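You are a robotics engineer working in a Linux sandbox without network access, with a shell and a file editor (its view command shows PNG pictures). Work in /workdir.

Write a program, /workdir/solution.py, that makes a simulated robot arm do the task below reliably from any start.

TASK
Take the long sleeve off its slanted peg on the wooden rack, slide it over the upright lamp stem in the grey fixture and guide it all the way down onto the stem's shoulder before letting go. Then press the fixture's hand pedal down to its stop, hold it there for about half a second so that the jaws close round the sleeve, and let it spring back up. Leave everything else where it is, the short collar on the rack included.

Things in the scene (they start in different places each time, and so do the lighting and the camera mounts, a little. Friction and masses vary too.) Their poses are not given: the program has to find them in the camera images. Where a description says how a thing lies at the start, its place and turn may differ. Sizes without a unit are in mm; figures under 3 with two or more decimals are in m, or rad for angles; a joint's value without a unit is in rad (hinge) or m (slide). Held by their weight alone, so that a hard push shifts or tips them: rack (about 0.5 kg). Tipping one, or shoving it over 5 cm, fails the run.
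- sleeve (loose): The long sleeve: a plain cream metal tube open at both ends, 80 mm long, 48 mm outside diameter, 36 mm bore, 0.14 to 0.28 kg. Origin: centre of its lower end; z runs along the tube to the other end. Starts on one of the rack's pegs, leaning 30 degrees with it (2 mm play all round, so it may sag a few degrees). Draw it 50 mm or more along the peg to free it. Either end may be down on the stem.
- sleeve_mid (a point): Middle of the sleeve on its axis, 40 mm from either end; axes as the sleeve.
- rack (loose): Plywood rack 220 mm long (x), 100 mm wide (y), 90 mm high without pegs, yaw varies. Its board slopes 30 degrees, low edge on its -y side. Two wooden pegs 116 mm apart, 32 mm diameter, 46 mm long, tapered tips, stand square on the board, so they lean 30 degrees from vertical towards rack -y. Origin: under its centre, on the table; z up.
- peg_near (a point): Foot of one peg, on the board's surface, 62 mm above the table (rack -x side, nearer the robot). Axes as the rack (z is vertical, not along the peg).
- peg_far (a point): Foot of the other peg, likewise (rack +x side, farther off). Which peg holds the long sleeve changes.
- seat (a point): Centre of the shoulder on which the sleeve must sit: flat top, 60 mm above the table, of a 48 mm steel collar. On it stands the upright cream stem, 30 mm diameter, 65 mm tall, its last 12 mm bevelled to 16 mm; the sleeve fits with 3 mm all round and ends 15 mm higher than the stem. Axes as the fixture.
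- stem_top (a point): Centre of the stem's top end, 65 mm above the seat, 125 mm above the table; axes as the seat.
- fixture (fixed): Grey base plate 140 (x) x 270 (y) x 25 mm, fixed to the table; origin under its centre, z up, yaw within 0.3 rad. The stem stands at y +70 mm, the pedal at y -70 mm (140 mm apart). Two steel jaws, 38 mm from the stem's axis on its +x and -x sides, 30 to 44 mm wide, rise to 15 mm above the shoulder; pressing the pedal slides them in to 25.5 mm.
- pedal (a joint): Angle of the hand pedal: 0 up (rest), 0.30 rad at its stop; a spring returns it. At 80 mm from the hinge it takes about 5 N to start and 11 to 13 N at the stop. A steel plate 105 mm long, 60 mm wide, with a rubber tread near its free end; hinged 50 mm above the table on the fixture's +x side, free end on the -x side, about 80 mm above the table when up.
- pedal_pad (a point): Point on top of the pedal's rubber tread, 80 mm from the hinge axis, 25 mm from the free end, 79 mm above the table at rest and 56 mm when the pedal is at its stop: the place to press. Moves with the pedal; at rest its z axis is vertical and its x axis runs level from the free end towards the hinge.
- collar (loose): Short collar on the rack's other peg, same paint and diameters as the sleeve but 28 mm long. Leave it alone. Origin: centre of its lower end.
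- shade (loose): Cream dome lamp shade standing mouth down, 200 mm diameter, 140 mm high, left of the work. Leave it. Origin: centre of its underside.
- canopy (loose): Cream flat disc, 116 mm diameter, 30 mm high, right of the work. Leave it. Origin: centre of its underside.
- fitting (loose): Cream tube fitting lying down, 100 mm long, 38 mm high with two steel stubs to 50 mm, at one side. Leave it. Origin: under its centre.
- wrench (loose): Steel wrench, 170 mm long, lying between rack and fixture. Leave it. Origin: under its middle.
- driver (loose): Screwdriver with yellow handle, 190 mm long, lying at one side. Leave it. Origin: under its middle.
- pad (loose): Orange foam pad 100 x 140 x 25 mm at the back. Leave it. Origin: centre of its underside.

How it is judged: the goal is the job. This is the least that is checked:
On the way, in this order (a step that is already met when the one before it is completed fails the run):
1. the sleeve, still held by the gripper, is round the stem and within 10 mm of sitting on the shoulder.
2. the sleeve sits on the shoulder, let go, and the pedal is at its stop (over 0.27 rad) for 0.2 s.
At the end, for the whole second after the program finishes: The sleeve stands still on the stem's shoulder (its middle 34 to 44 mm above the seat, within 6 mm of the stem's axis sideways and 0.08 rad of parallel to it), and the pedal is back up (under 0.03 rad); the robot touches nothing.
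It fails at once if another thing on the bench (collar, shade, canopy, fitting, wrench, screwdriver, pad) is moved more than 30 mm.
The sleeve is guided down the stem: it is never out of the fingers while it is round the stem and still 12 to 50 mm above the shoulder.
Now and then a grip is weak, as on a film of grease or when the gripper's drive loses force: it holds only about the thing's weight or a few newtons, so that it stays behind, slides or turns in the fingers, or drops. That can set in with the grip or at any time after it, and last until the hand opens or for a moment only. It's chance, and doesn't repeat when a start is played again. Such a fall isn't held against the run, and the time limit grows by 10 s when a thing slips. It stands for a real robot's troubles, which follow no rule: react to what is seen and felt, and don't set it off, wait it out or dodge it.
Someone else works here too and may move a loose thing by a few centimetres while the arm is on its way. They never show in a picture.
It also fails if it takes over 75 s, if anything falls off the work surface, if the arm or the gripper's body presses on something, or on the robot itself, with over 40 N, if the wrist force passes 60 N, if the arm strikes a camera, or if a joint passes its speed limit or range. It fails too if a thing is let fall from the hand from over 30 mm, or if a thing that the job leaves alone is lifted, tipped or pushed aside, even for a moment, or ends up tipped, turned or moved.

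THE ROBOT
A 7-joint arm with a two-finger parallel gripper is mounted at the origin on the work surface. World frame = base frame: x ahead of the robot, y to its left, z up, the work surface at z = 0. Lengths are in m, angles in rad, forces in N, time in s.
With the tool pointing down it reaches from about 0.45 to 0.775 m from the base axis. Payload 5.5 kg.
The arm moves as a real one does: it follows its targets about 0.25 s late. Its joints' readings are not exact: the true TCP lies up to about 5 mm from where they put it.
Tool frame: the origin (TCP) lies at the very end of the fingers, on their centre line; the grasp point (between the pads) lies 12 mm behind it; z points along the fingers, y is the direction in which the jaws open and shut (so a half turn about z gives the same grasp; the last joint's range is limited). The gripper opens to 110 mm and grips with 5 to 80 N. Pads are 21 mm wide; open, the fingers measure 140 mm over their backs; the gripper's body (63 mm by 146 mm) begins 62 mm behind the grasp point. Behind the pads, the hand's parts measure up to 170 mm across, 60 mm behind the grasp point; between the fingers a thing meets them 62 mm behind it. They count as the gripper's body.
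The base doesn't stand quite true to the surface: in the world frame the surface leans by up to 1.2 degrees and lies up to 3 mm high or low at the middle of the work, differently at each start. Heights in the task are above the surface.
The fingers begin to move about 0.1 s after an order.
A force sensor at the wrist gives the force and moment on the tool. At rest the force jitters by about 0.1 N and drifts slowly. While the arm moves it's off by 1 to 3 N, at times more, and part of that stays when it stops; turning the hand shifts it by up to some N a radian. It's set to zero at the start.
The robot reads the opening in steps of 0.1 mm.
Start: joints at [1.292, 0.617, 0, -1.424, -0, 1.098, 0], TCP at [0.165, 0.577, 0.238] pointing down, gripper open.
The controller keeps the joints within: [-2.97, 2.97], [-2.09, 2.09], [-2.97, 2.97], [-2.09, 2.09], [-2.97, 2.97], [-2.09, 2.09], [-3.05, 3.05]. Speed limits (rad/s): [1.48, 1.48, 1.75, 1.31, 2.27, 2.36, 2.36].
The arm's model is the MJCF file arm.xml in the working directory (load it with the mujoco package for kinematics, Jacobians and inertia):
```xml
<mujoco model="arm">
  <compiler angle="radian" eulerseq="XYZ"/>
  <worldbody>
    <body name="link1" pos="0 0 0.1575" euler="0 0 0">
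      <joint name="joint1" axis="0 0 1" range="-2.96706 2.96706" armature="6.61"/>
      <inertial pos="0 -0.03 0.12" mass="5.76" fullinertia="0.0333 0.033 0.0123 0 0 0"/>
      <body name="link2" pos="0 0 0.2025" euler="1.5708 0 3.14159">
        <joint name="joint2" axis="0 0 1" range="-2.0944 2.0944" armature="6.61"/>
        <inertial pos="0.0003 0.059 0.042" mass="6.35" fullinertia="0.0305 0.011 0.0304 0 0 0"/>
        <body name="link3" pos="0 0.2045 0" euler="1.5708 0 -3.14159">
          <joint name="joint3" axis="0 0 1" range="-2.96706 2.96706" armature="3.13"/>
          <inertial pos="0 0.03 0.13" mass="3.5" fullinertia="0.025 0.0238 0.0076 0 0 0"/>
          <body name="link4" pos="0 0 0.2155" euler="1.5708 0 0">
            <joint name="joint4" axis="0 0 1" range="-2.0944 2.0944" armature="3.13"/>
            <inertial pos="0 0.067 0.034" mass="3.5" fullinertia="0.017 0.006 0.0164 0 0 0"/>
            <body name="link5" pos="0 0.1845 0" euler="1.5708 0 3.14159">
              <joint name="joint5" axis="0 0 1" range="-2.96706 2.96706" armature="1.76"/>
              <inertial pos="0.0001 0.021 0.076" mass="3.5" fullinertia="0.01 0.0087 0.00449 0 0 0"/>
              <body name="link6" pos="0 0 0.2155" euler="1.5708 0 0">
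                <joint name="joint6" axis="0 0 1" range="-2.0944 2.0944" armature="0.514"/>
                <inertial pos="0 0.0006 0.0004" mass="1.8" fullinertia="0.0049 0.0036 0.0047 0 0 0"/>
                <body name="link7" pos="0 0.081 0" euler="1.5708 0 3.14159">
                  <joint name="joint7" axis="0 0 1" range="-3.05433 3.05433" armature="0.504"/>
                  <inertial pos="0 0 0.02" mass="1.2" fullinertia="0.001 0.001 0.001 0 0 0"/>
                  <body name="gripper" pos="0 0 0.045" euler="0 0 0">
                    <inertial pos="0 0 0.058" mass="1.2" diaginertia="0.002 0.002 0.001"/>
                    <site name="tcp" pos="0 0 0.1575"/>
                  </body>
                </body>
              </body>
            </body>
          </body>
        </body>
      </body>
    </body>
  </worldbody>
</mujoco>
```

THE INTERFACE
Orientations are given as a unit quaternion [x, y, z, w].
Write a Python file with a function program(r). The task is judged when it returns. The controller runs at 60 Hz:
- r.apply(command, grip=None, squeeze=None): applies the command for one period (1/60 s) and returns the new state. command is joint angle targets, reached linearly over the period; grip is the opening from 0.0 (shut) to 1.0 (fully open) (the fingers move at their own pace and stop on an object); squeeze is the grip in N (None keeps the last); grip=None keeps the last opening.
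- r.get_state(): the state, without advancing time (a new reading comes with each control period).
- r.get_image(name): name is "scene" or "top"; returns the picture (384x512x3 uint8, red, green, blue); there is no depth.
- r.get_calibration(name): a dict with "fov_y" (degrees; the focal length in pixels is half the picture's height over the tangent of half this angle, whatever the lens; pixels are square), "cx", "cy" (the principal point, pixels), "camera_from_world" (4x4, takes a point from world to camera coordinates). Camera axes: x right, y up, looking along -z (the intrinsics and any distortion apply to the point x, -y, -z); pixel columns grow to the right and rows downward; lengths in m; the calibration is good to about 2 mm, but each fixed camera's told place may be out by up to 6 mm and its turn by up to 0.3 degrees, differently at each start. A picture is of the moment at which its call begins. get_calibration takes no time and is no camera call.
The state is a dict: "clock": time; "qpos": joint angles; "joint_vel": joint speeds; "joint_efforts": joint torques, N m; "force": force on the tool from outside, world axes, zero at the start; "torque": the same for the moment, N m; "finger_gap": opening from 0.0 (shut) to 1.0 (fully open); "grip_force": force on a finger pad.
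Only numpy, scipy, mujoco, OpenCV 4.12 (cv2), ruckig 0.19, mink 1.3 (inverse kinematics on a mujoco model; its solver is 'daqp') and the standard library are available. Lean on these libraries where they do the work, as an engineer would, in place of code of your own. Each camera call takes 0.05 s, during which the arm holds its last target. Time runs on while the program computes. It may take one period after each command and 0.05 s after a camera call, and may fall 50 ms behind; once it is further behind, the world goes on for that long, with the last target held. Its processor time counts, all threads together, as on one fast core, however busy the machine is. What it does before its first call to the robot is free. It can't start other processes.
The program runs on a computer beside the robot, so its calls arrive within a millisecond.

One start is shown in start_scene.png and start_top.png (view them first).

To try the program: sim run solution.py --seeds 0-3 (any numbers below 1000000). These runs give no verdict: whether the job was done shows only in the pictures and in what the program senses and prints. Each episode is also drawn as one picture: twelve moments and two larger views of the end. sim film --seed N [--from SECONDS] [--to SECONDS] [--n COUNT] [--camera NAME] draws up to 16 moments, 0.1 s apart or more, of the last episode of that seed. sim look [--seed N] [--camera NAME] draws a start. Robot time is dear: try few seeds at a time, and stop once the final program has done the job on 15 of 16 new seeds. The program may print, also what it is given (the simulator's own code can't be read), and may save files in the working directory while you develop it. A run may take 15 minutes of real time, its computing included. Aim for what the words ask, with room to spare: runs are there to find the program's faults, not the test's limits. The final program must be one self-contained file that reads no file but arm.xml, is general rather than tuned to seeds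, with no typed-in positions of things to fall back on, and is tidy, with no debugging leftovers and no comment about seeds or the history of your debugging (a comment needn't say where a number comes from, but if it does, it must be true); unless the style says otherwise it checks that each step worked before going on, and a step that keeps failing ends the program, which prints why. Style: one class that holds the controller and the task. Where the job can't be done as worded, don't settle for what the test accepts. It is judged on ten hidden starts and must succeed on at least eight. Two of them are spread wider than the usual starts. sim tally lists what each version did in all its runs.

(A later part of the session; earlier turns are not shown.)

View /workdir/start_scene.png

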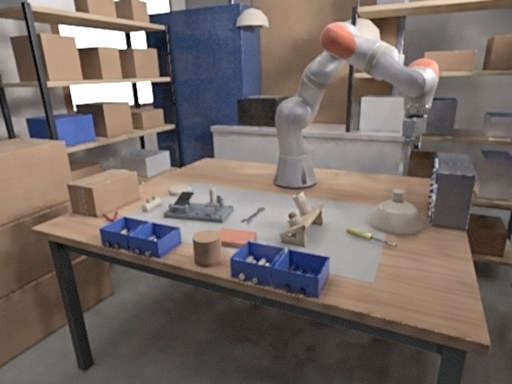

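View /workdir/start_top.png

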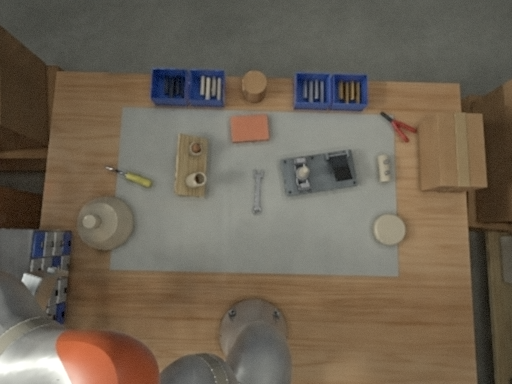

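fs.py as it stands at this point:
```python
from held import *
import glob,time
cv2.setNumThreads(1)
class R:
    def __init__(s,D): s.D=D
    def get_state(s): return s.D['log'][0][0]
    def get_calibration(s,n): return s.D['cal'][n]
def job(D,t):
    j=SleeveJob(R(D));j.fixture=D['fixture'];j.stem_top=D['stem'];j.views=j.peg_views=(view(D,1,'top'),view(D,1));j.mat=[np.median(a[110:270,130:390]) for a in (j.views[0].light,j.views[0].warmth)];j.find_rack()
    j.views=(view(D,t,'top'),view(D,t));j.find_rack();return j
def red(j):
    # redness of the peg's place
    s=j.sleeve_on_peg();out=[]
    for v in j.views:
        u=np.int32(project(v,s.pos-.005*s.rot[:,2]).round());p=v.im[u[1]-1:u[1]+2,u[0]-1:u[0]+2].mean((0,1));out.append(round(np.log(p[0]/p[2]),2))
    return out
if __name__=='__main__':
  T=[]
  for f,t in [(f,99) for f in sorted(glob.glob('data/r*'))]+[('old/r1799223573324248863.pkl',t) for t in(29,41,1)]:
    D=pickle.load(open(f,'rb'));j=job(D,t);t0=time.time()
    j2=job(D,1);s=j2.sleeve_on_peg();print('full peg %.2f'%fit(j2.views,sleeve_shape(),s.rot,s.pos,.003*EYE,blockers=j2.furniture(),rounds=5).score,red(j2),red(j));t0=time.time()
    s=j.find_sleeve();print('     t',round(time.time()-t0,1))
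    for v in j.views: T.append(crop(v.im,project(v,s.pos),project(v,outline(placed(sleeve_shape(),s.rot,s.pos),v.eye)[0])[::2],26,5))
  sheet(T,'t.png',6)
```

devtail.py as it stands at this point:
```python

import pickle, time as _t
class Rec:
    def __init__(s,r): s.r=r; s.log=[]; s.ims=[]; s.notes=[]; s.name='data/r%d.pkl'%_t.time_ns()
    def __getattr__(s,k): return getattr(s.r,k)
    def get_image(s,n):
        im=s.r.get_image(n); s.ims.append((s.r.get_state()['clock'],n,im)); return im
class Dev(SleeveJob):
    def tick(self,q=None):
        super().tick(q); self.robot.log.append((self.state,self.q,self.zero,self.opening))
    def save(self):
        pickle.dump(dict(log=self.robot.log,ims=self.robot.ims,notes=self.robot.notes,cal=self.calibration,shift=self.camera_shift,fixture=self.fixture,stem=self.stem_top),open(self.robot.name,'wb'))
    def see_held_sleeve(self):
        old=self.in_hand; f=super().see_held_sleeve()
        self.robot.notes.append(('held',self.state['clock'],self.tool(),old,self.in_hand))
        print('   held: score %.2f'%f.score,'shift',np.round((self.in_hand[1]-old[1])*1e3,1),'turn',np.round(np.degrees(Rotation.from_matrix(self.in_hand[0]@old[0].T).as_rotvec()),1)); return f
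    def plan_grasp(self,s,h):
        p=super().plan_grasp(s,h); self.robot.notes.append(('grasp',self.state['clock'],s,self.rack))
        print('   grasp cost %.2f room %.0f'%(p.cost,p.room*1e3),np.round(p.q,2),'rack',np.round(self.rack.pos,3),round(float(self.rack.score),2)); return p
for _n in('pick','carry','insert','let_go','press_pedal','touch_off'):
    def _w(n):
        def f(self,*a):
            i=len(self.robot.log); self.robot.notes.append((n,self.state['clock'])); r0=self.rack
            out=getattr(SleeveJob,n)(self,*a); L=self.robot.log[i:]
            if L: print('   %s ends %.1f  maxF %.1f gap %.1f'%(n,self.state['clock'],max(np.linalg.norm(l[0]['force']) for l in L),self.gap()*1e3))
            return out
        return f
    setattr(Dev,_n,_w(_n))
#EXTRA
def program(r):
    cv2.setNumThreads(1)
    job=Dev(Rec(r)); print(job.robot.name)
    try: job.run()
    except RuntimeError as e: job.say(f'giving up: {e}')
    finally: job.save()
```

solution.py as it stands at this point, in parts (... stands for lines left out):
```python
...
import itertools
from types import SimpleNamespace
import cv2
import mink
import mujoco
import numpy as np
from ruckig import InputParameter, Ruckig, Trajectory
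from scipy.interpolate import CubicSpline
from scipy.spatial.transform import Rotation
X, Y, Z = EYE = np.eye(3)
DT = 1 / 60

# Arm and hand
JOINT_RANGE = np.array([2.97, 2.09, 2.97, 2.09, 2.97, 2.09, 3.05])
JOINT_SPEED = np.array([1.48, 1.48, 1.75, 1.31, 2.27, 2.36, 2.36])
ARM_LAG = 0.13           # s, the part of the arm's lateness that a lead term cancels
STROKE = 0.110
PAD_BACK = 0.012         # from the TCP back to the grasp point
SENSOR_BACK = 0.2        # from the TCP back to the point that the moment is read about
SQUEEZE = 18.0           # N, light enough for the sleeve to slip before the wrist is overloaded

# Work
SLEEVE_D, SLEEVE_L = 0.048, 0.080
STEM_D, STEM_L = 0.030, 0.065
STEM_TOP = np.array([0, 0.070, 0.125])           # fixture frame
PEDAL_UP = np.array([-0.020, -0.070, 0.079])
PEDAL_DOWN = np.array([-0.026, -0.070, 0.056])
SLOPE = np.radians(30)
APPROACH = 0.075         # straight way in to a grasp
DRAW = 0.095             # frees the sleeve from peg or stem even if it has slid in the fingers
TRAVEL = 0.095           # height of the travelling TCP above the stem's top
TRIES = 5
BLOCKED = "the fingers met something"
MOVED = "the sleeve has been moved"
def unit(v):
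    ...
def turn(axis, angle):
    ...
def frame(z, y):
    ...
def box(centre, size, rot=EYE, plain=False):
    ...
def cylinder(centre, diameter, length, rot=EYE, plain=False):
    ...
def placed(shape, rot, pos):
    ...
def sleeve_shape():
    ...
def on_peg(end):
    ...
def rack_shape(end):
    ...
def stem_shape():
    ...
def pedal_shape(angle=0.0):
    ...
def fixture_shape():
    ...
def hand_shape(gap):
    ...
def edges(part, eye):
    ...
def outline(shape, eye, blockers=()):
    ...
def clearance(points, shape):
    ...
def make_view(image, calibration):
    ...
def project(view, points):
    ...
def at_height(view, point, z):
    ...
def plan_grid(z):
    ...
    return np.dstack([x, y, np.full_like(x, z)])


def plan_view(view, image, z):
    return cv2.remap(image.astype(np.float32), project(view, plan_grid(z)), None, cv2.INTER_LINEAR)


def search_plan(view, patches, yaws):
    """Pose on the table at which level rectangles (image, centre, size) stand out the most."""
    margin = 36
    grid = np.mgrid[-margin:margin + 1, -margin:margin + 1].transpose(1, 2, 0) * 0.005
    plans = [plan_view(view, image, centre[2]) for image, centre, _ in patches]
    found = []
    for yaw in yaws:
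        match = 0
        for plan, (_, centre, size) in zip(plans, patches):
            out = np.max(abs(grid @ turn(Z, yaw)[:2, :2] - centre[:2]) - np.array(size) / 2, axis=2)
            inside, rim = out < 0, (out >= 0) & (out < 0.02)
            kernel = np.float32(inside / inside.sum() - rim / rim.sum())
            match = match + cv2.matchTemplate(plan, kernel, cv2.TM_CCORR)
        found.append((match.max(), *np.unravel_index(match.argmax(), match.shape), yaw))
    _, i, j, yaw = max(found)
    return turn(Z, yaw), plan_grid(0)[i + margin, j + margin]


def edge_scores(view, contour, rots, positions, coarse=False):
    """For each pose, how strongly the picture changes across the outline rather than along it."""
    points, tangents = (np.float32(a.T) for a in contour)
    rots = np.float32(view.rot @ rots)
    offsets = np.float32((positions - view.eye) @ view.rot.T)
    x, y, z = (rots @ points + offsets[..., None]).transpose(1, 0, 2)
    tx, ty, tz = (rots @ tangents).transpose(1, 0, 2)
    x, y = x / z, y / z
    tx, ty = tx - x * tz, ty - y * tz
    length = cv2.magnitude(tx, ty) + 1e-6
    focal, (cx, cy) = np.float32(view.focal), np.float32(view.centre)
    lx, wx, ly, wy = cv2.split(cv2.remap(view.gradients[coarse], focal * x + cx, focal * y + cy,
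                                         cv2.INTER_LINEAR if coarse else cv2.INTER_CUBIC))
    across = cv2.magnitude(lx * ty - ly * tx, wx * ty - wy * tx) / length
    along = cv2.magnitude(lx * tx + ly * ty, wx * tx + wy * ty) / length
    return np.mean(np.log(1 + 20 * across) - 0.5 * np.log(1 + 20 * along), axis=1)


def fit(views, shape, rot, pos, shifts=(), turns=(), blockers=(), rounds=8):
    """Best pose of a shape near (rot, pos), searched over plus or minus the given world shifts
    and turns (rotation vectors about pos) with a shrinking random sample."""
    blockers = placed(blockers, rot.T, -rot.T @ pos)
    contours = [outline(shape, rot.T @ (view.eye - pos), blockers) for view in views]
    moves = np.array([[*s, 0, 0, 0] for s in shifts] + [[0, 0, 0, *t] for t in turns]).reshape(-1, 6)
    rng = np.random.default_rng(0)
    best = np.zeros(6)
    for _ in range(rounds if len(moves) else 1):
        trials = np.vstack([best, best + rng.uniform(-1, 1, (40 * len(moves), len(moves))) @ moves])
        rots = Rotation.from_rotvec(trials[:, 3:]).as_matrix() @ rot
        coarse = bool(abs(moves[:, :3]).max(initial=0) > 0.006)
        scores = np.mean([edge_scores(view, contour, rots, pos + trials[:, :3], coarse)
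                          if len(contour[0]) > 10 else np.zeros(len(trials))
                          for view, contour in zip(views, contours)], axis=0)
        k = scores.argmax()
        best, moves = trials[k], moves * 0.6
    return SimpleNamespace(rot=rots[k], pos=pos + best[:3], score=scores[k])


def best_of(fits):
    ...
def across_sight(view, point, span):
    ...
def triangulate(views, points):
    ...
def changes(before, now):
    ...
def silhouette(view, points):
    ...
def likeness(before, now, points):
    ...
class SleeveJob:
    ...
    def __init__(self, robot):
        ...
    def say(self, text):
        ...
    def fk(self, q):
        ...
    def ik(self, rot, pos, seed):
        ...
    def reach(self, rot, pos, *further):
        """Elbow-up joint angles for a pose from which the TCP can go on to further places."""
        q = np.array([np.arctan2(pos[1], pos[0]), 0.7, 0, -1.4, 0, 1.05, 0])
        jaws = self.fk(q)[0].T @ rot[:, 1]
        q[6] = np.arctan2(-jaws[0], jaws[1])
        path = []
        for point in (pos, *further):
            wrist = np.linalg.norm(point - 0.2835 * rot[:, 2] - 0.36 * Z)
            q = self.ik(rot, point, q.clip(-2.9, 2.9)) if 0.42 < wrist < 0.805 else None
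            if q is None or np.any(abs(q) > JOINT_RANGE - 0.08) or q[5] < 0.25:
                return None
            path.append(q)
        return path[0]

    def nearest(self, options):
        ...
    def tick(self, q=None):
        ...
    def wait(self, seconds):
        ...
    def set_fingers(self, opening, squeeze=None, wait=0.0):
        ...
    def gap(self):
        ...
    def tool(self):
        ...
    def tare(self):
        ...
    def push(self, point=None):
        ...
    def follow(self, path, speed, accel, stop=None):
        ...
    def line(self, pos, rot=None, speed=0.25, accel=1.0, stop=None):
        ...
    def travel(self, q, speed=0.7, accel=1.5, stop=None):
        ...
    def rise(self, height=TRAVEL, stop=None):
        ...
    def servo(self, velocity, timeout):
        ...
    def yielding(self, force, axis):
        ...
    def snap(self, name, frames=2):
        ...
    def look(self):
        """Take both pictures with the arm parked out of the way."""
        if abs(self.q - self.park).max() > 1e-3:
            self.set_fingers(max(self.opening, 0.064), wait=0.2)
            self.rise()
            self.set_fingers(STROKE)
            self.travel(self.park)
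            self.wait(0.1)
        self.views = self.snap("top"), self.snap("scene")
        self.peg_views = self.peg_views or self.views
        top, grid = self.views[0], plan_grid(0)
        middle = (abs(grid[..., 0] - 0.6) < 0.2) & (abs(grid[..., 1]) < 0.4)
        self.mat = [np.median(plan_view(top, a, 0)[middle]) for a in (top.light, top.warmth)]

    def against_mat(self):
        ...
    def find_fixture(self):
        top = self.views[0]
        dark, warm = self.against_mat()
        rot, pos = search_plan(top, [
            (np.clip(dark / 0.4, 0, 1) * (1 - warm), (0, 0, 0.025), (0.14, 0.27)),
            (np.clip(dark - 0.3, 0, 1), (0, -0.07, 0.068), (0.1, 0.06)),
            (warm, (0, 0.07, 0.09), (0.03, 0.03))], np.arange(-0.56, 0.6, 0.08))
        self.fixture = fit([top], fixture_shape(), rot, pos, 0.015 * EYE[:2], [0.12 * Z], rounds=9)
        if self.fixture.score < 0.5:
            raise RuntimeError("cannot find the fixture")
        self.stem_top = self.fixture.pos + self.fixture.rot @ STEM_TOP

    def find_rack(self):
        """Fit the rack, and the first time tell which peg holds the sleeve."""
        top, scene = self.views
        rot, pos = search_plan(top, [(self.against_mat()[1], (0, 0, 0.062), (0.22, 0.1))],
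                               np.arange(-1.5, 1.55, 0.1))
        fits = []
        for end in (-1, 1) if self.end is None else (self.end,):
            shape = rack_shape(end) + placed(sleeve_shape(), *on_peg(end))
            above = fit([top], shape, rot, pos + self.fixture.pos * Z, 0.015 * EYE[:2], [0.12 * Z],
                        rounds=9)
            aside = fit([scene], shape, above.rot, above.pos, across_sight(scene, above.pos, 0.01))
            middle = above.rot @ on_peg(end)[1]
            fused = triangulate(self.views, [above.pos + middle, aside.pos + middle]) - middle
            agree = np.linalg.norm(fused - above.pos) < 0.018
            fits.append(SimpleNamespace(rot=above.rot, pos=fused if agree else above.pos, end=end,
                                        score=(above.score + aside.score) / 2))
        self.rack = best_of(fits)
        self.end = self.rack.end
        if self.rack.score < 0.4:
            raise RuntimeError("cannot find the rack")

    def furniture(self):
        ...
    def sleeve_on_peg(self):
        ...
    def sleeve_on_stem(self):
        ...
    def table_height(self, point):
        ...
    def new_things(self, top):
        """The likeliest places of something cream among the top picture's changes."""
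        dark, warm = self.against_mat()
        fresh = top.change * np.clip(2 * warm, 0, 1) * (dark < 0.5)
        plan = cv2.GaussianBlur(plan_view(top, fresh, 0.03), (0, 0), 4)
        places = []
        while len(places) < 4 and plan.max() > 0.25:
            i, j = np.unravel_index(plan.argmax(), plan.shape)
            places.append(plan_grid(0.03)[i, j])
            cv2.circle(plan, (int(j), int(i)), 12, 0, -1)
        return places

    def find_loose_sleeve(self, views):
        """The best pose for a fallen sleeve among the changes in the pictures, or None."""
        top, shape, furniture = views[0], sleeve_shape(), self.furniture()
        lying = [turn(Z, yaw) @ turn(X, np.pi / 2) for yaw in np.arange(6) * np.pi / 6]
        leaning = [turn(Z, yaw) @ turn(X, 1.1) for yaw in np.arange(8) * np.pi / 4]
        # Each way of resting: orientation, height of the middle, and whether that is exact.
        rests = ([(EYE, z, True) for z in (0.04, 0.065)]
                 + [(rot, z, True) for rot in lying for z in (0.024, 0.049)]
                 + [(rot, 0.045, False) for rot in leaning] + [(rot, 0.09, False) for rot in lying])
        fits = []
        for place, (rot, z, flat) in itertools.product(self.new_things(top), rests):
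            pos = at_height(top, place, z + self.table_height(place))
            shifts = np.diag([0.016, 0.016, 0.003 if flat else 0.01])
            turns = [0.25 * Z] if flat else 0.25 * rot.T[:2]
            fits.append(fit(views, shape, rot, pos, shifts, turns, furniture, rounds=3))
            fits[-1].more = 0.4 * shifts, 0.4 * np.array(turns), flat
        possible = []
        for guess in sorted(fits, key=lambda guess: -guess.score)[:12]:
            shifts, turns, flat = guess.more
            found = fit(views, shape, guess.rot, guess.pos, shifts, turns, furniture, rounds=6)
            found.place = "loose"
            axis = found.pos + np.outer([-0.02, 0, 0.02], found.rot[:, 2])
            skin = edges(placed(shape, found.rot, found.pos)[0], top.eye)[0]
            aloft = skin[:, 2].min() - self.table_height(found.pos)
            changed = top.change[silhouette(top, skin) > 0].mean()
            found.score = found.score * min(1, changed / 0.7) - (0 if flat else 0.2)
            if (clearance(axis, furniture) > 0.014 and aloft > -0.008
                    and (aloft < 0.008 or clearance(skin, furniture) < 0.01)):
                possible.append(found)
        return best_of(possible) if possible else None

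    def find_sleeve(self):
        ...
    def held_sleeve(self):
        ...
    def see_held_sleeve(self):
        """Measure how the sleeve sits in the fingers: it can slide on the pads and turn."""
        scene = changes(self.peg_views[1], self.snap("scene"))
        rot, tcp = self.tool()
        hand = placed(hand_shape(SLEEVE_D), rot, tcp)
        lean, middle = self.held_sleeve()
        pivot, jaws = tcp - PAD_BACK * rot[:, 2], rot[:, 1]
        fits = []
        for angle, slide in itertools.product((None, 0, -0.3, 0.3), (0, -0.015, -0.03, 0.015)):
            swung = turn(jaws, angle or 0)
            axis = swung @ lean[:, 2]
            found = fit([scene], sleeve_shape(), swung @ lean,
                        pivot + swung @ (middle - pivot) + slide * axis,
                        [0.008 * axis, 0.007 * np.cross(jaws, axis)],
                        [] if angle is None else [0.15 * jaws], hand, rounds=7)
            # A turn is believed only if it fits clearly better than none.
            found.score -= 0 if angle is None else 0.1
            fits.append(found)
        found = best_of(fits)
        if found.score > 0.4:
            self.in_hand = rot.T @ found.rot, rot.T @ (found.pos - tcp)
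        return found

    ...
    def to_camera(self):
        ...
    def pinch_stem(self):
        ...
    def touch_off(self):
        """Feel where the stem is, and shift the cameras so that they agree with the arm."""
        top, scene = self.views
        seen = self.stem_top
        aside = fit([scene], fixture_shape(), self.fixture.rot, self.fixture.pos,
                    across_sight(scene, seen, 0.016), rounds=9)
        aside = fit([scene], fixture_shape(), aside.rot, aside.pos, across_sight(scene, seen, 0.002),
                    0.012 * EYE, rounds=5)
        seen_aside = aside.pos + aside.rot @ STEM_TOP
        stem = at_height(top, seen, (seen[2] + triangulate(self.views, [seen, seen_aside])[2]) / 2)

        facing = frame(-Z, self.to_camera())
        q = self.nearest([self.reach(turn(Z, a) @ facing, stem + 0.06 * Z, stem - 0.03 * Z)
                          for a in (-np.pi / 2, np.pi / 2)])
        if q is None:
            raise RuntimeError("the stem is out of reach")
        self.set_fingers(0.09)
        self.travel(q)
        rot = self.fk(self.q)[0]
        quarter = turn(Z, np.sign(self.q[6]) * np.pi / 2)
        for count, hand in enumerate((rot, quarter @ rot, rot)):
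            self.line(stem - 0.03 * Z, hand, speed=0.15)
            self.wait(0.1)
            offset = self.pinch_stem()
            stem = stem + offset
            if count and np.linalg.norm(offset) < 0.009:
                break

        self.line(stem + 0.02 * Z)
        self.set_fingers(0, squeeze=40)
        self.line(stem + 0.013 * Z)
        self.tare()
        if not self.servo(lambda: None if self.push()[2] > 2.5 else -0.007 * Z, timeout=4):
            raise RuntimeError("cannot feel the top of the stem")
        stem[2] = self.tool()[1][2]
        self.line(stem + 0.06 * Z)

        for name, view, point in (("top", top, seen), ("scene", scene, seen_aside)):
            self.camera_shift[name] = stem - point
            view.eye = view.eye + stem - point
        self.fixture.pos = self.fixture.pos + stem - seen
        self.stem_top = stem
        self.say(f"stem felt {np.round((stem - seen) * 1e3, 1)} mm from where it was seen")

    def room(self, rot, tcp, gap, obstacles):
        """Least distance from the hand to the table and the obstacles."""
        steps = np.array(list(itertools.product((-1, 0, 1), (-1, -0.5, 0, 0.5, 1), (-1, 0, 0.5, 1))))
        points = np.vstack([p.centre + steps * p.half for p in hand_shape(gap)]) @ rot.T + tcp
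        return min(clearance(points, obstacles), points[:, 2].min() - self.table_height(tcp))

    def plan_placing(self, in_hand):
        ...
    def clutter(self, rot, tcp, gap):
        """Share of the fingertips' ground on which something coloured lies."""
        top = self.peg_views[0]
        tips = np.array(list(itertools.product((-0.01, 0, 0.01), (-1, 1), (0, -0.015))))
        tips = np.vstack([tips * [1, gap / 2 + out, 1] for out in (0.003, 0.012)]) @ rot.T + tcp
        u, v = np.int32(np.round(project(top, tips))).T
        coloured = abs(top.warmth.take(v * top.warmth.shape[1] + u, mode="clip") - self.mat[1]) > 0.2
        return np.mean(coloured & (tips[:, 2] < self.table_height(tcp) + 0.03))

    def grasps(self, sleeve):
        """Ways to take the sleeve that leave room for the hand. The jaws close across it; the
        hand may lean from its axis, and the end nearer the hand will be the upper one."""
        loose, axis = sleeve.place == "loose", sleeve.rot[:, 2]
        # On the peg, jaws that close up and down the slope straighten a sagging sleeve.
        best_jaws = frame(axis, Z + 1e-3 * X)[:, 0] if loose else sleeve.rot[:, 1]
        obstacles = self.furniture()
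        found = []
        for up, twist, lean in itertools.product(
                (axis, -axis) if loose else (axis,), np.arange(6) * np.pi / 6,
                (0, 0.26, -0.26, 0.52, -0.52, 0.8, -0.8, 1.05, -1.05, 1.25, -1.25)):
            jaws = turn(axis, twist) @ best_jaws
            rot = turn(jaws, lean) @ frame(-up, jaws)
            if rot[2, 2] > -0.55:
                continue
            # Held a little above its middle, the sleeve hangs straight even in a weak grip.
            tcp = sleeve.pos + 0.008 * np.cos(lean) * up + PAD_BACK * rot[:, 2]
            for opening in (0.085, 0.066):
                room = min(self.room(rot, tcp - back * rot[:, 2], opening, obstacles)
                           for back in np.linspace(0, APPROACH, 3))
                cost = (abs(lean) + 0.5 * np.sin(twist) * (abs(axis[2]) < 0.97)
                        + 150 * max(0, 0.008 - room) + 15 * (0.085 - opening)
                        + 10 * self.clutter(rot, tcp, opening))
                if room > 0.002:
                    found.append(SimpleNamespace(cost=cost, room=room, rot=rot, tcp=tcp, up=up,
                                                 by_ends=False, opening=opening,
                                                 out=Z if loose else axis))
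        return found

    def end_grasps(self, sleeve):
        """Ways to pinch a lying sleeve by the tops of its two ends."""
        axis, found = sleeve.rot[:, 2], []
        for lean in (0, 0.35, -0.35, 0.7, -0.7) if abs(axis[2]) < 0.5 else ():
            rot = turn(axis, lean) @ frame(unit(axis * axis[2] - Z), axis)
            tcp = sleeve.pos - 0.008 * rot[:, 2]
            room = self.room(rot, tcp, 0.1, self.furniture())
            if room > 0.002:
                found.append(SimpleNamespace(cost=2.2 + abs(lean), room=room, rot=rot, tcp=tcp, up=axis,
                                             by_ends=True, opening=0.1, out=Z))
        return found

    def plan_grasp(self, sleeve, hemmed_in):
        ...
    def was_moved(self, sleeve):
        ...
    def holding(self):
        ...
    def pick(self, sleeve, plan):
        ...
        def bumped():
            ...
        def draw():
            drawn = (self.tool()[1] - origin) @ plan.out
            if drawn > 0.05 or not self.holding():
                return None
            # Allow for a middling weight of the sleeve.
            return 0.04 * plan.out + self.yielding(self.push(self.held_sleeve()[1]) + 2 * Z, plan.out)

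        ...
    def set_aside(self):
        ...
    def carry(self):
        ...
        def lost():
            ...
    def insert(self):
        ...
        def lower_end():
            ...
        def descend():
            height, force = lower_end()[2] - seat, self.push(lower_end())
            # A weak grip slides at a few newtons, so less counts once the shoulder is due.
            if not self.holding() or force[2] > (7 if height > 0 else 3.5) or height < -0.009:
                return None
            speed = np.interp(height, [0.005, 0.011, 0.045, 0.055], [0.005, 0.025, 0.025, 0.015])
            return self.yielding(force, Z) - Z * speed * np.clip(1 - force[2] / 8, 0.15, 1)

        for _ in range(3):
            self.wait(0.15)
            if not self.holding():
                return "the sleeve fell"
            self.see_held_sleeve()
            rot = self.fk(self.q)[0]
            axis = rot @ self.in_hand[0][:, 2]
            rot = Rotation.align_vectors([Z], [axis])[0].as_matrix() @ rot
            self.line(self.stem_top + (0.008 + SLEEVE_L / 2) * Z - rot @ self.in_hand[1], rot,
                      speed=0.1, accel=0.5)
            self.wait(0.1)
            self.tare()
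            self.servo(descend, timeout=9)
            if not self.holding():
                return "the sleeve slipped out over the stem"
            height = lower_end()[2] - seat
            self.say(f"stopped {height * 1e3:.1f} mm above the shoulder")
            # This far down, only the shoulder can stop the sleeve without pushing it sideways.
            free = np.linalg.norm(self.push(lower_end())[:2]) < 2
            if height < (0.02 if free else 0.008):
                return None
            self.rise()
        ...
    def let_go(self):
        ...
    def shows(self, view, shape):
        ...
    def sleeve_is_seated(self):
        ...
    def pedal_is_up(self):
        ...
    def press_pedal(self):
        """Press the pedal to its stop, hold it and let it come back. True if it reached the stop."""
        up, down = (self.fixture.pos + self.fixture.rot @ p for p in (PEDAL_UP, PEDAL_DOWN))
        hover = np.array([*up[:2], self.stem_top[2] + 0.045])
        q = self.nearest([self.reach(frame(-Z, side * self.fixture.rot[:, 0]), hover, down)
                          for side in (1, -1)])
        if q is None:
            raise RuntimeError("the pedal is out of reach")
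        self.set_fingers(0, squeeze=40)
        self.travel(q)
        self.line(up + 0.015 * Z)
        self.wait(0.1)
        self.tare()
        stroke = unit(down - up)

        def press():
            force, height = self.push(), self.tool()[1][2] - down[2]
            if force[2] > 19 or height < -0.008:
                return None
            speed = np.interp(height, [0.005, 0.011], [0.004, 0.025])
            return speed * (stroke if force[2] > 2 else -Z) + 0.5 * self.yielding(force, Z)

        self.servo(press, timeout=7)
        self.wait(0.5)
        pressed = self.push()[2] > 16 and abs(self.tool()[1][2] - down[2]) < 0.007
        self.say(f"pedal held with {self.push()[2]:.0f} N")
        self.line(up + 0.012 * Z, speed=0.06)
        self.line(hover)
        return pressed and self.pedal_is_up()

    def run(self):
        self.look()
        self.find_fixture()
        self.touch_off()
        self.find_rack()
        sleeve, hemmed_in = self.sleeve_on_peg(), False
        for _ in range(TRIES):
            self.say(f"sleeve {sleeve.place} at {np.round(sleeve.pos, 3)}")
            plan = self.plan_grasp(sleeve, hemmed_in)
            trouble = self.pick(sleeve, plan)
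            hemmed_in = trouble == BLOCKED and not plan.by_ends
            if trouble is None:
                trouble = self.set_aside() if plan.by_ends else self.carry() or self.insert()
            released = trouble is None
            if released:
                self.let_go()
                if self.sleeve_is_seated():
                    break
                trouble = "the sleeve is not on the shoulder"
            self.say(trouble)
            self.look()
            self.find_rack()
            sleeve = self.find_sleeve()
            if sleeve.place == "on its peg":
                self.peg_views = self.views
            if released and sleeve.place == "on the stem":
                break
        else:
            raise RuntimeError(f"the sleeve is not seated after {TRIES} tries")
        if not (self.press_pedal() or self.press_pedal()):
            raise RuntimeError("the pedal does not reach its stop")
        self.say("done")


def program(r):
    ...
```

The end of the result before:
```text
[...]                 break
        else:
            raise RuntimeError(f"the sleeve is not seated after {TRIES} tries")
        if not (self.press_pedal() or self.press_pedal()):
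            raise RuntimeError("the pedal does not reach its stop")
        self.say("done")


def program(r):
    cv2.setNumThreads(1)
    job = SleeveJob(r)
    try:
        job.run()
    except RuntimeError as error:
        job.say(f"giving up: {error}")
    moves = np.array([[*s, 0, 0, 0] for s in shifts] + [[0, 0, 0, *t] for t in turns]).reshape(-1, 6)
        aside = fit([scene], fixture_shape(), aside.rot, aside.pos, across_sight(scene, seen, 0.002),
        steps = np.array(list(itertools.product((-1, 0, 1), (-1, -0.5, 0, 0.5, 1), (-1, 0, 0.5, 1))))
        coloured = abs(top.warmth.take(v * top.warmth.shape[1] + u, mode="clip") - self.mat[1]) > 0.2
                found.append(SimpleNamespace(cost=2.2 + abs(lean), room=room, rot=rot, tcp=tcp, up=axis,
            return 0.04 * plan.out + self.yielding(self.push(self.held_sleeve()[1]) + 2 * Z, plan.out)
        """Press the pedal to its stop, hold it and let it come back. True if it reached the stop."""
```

```bash
cd /workdir; python - <<'E'
exec(open('ed.py').read())
between("def search_plan(","def edge_scores",'''def peaks(plan, count, apart):
    """Indices of the highest places of a map, at least so many cells apart."""
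    plan = plan.copy()
    for _ in range(count):
        i, j = np.unravel_index(plan.argmax(), plan.shape)
        yield i, j
        cv2.circle(plan, (int(j), int(i)), apart, -1, -1)


def search_plan(view, patches, yaws):
    """Poses on the table at which level rectangles (image, centre, size) stand out the most."""
    margin = 36
    grid = np.mgrid[-margin:margin + 1, -margin:margin + 1].transpose(1, 2, 0) * 0.005
    plans = [plan_view(view, image, centre[2]) for image, centre, _ in patches]
    matches = []
    for yaw in yaws:
        match = 0
        for plan, (_, centre, size) in zip(plans, patches):
            out = np.max(abs(grid @ turn(Z, yaw)[:2, :2] - centre[:2]) - np.array(size) / 2, axis=2)
            inside, rim = out < 0, (out >= 0) & (out < 0.02)
            kernel = np.float32(inside / inside.sum() - rim / rim.sum())
            match = match + cv2.matchTemplate(plan, kernel, cv2.TM_CCORR)
        matches.append(match)
    matches = np.array(matches)
    return [(turn(Z, yaws[matches[:, i, j].argmax()]), plan_grid(0)[i + margin, j + margin])
            for i, j in peaks(matches.max(axis=0), count=4, apart=8)]


''')
rep('''        rot, pos = search_plan(top, [
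''','''        guesses = search_plan(top, [
''')
rep('''        self.fixture = fit([top], fixture_shape(), rot, pos, 0.015 * EYE[:2], [0.12 * Z], rounds=9)
''','''        self.fixture = best_of(fit([top], fixture_shape(), rot, pos, 0.015 * EYE[:2], [0.12 * Z],
                                   rounds=9) for rot, pos in guesses)
''')
rep('''        rot, pos = search_plan(top, [(self.against_mat()[1], (0, 0, 0.062), (0.22, 0.1))],
                               np.arange(-1.5, 1.55, 0.1))
        fits = []
        for end in (-1, 1) if self.end is None else (self.end,):
''','''        guesses = search_plan(top, [(self.against_mat()[1], (0, 0, 0.062), (0.22, 0.1))],
                              np.arange(-1.5, 1.55, 0.1))
        fits = []
        for (rot, pos), end in itertools.product(guesses, [self.end] if self.end else [-1, 1]):
''')
between("        places = []\n        while len(places)","    def find_loose_sleeve",'''        return [plan_grid(0.03)[ij] for ij in peaks(plan, count=4, apart=12) if plan[ij] > 0.25]

''')
rep("JOINT_RANGE - 0.08","JOINT_RANGE - 0.05")
rep("            wrist = np.linalg.norm(point - 0.2835 * rot[:, 2] - 0.36 * Z)","            wrist = np.linalg.norm(point - WRIST_BACK * rot[:, 2] - SHOULDER)")
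rep("SENSOR_BACK = ","WRIST_BACK = 0.2835      # from the TCP back to the wrist's centre\nSHOULDER = 0.36 * Z\nSENSOR_BACK = ")
s=s.replace("SHOULDER","ARM_PIVOT")
rep('''            if not self.holding() or force[2] > (7 if height > 0 else 3.5) or height < -0.009:
''','''            firm = np.interp(height, [-0.006, 0, 0.002], [1.8, 3.5, 7])
            if not self.holding() or force[2] > firm or height < -0.014:
''')
between("            height = lower_end()[2] - seat\n            self.say","            self.rise()\n        raise",'''            height, force = lower_end()[2] - seat, self.push(lower_end())
            self.say(f"stopped with {force[2]:.1f} N, {height * 1e3:.1f} mm above the shoulder")
            # This far down, only the shoulder can stop the sleeve without pushing it sideways.
            if force[2] > 1.2 and height < (0.02 if np.linalg.norm(force[:2]) < 2 else 0.008):
                return None
''')
between("        q = self.nearest([self.reach(frame(-Z, side * self.fixture","        self.set_fingers(0, squeeze=40)\n        self.travel",'''        # The hand leans only if the pedal is too near or too far for an upright one.
        for lean in (0, 0.25, -0.25):
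            rot = turn(unit(np.cross(Z, up)), lean) @ frame(-Z, self.fixture.rot[:, 0])
            q = self.nearest([self.reach(rot @ turn(Z, a), hover, down) for a in (0, np.pi)])
            if q is not None:
                break
        else:
            raise RuntimeError("the pedal is out of reach")
''')
rep('"""Press the pedal to its stop, hold it and let it come back. True if it reached the stop."""','"""Press the pedal to its stop, hold it and let it come back. True if it did both."""')
rep('"the pedal does not reach its stop"','"the pedal does not reach its stop and come back"')
rep("    moves = np.array([[*s, 0, 0, 0] for s in shifts] + [[0, 0, 0, *t] for t in turns]).reshape(-1, 6)","    moves = np.array([[*s, 0, 0, 0] for s in shifts] + [[0, 0, 0, *t] for t in turns])")
rep("range(rounds if len(moves) else 1)","range(rounds)")
rep(".max(initial=0)",".max()")
rep("def fit(views, shape, rot, pos, shifts=(), turns","def fit(views, shape, rot, pos, shifts, turns")
rep('''aside.rot, aside.pos, across_sight(scene, seen, 0.002),
                    0.012 * EYE''','''aside.rot, aside.pos,
                    across_sight(scene, seen, 0.002), 0.012 * EYE''')
rep("        steps = np.array(list(itertools.product((-1, 0, 1), (-1, -0.5, 0, 0.5, 1), (-1, 0, 0.5, 1))))","        steps = np.array([*itertools.product((-1, 0, 1), (-1, -0.5, 0, 0.5, 1), (-1, 0, 0.5, 1))])")
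rep('''        u, v = np.int32(np.round(project(top, tips))).T
        coloured = abs(top.warmth.take(v * top.warmth.shape[1] + u, mode="clip") - self.mat[1]) > 0.2
''','''        warmth = cv2.remap(top.warmth, project(top, tips[None]), None, cv2.INTER_NEAREST)[0]
        coloured = abs(warmth - self.mat[1]) > 0.2
''')
rep('''room=room, rot=rot, tcp=tcp, up=axis,
                                             by_ends=True''','''room=room, rot=rot, tcp=tcp,
                                             up=axis, by_ends=True''')
rep('''            # Allow for a middling weight of the sleeve.
            return 0.04 * plan.out + self.yielding(self.push(self.held_sleeve()[1]) + 2 * Z, plan.out)''','''            force = self.push(self.held_sleeve()[1]) + 2 * Z    # less the sleeve's rough weight
            return 0.04 * plan.out + self.yielding(force, plan.out)''')
rep('''            self.in_hand = rot.T @ found.rot, rot.T @ (found.pos - tcp)
        return found
''','''            self.in_hand = rot.T @ found.rot, rot.T @ (found.pos - tcp)
''')
save()
t=open('devtail.py').read().replace("f=super().see_held_sleeve()","super().see_held_sleeve()").replace("'   held: score %.2f'%f.score,","'   held:',").replace("; return f\n","\n")
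open('devtail.py','w').write(t)
E
awk 'length>100' solution.py
cat > mc.py <<'E'
from fs import *
# perception on every recorded start, then planning on random wide layouts
for f in sorted(glob.glob('old/r*')+glob.glob('drops/r*')):
    D=pickle.load(open(f,'rb'));j=job(D,1);r=[n for n in D['notes'] if n[0]=='grasp'][0][3];F=j.fixture;j.find_fixture()
    print(int(j.end==r.end),round(np.linalg.norm(j.rack.pos-r.pos)*1e3),round(np.linalg.norm((j.fixture.pos-F.pos)[:2])*1e3),end=' | ')
print()
rng=np.random.default_rng(0);bad=0;costs=[]
for i in range(150):
    s=rng.choice([-1,1]);j.q=j.park
    j.fixture=SimpleNamespace(rot=turn(Z,rng.uniform(-.35,.35)),pos=np.array([rng.uniform(.45,.66),s*rng.uniform(.1,.34),0]));j.stem_top=j.fixture.pos+j.fixture.rot@STEM_TOP
    j.rack=SimpleNamespace(rot=turn(Z,rng.uniform(-1.1,1.1)),pos=np.array([rng.uniform(.44,.69),-s*rng.uniform(.08,.38),0]));j.end=rng.choice([-1,1])
    try:
        fc=frame(-Z,j.to_camera());q=j.nearest([j.reach(turn(Z,a)@fc,j.stem_top+.06*Z,j.stem_top-.03*Z) for a in(-np.pi/2,np.pi/2)])
        if q is None: raise RuntimeError('stem')
        j.q=q;p=j.plan_grasp(j.sleeve_on_peg(),False);costs.append(p.cost)
    except RuntimeError as e: print(e,j.stem_top.round(2),j.sleeve_on_peg().pos.round(2),j.sleeve_on_peg().rot[:,2].round(2))
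print(np.histogram(costs,[0,.1,.3,.6,.9,1.5,9]))
E
OMP_NUM_THREADS=1 python mc.py
```

```text
1 0 1 | 1 0 0 | 1 0 0 | 1 0 0 | 1 0 1 | 1 0 2 | 1 0 0 | 1 0 3 | 1 0 1 | 1 0 0 | 1 0 0 | 1 0 2 | 1 0 0 | 1 0 1 | 1 0 2 | 1 0 1 | 1 0 2 | 1 0 1 | 1 0 0 | 1 0 1 | 1 0 0 | 1 0 1 | 1 0 0 | 1 0 0 | 1 0 0 | 1 0 1 | 1 0 1 | 1 0 0 | 1 0 0 | 1 0 0 | 1 0 1 | 1 0 1 | 1 0 0 | 1 0 0 | 1 0 1 | 1 0 1 | 1 0 1 | 1 0 0 | 
(array([110,  20,   8,   9,   3,   0]), array([0. , 0.1, 0.3, 0.6, 0.9, 1.5, 9. ]))
```

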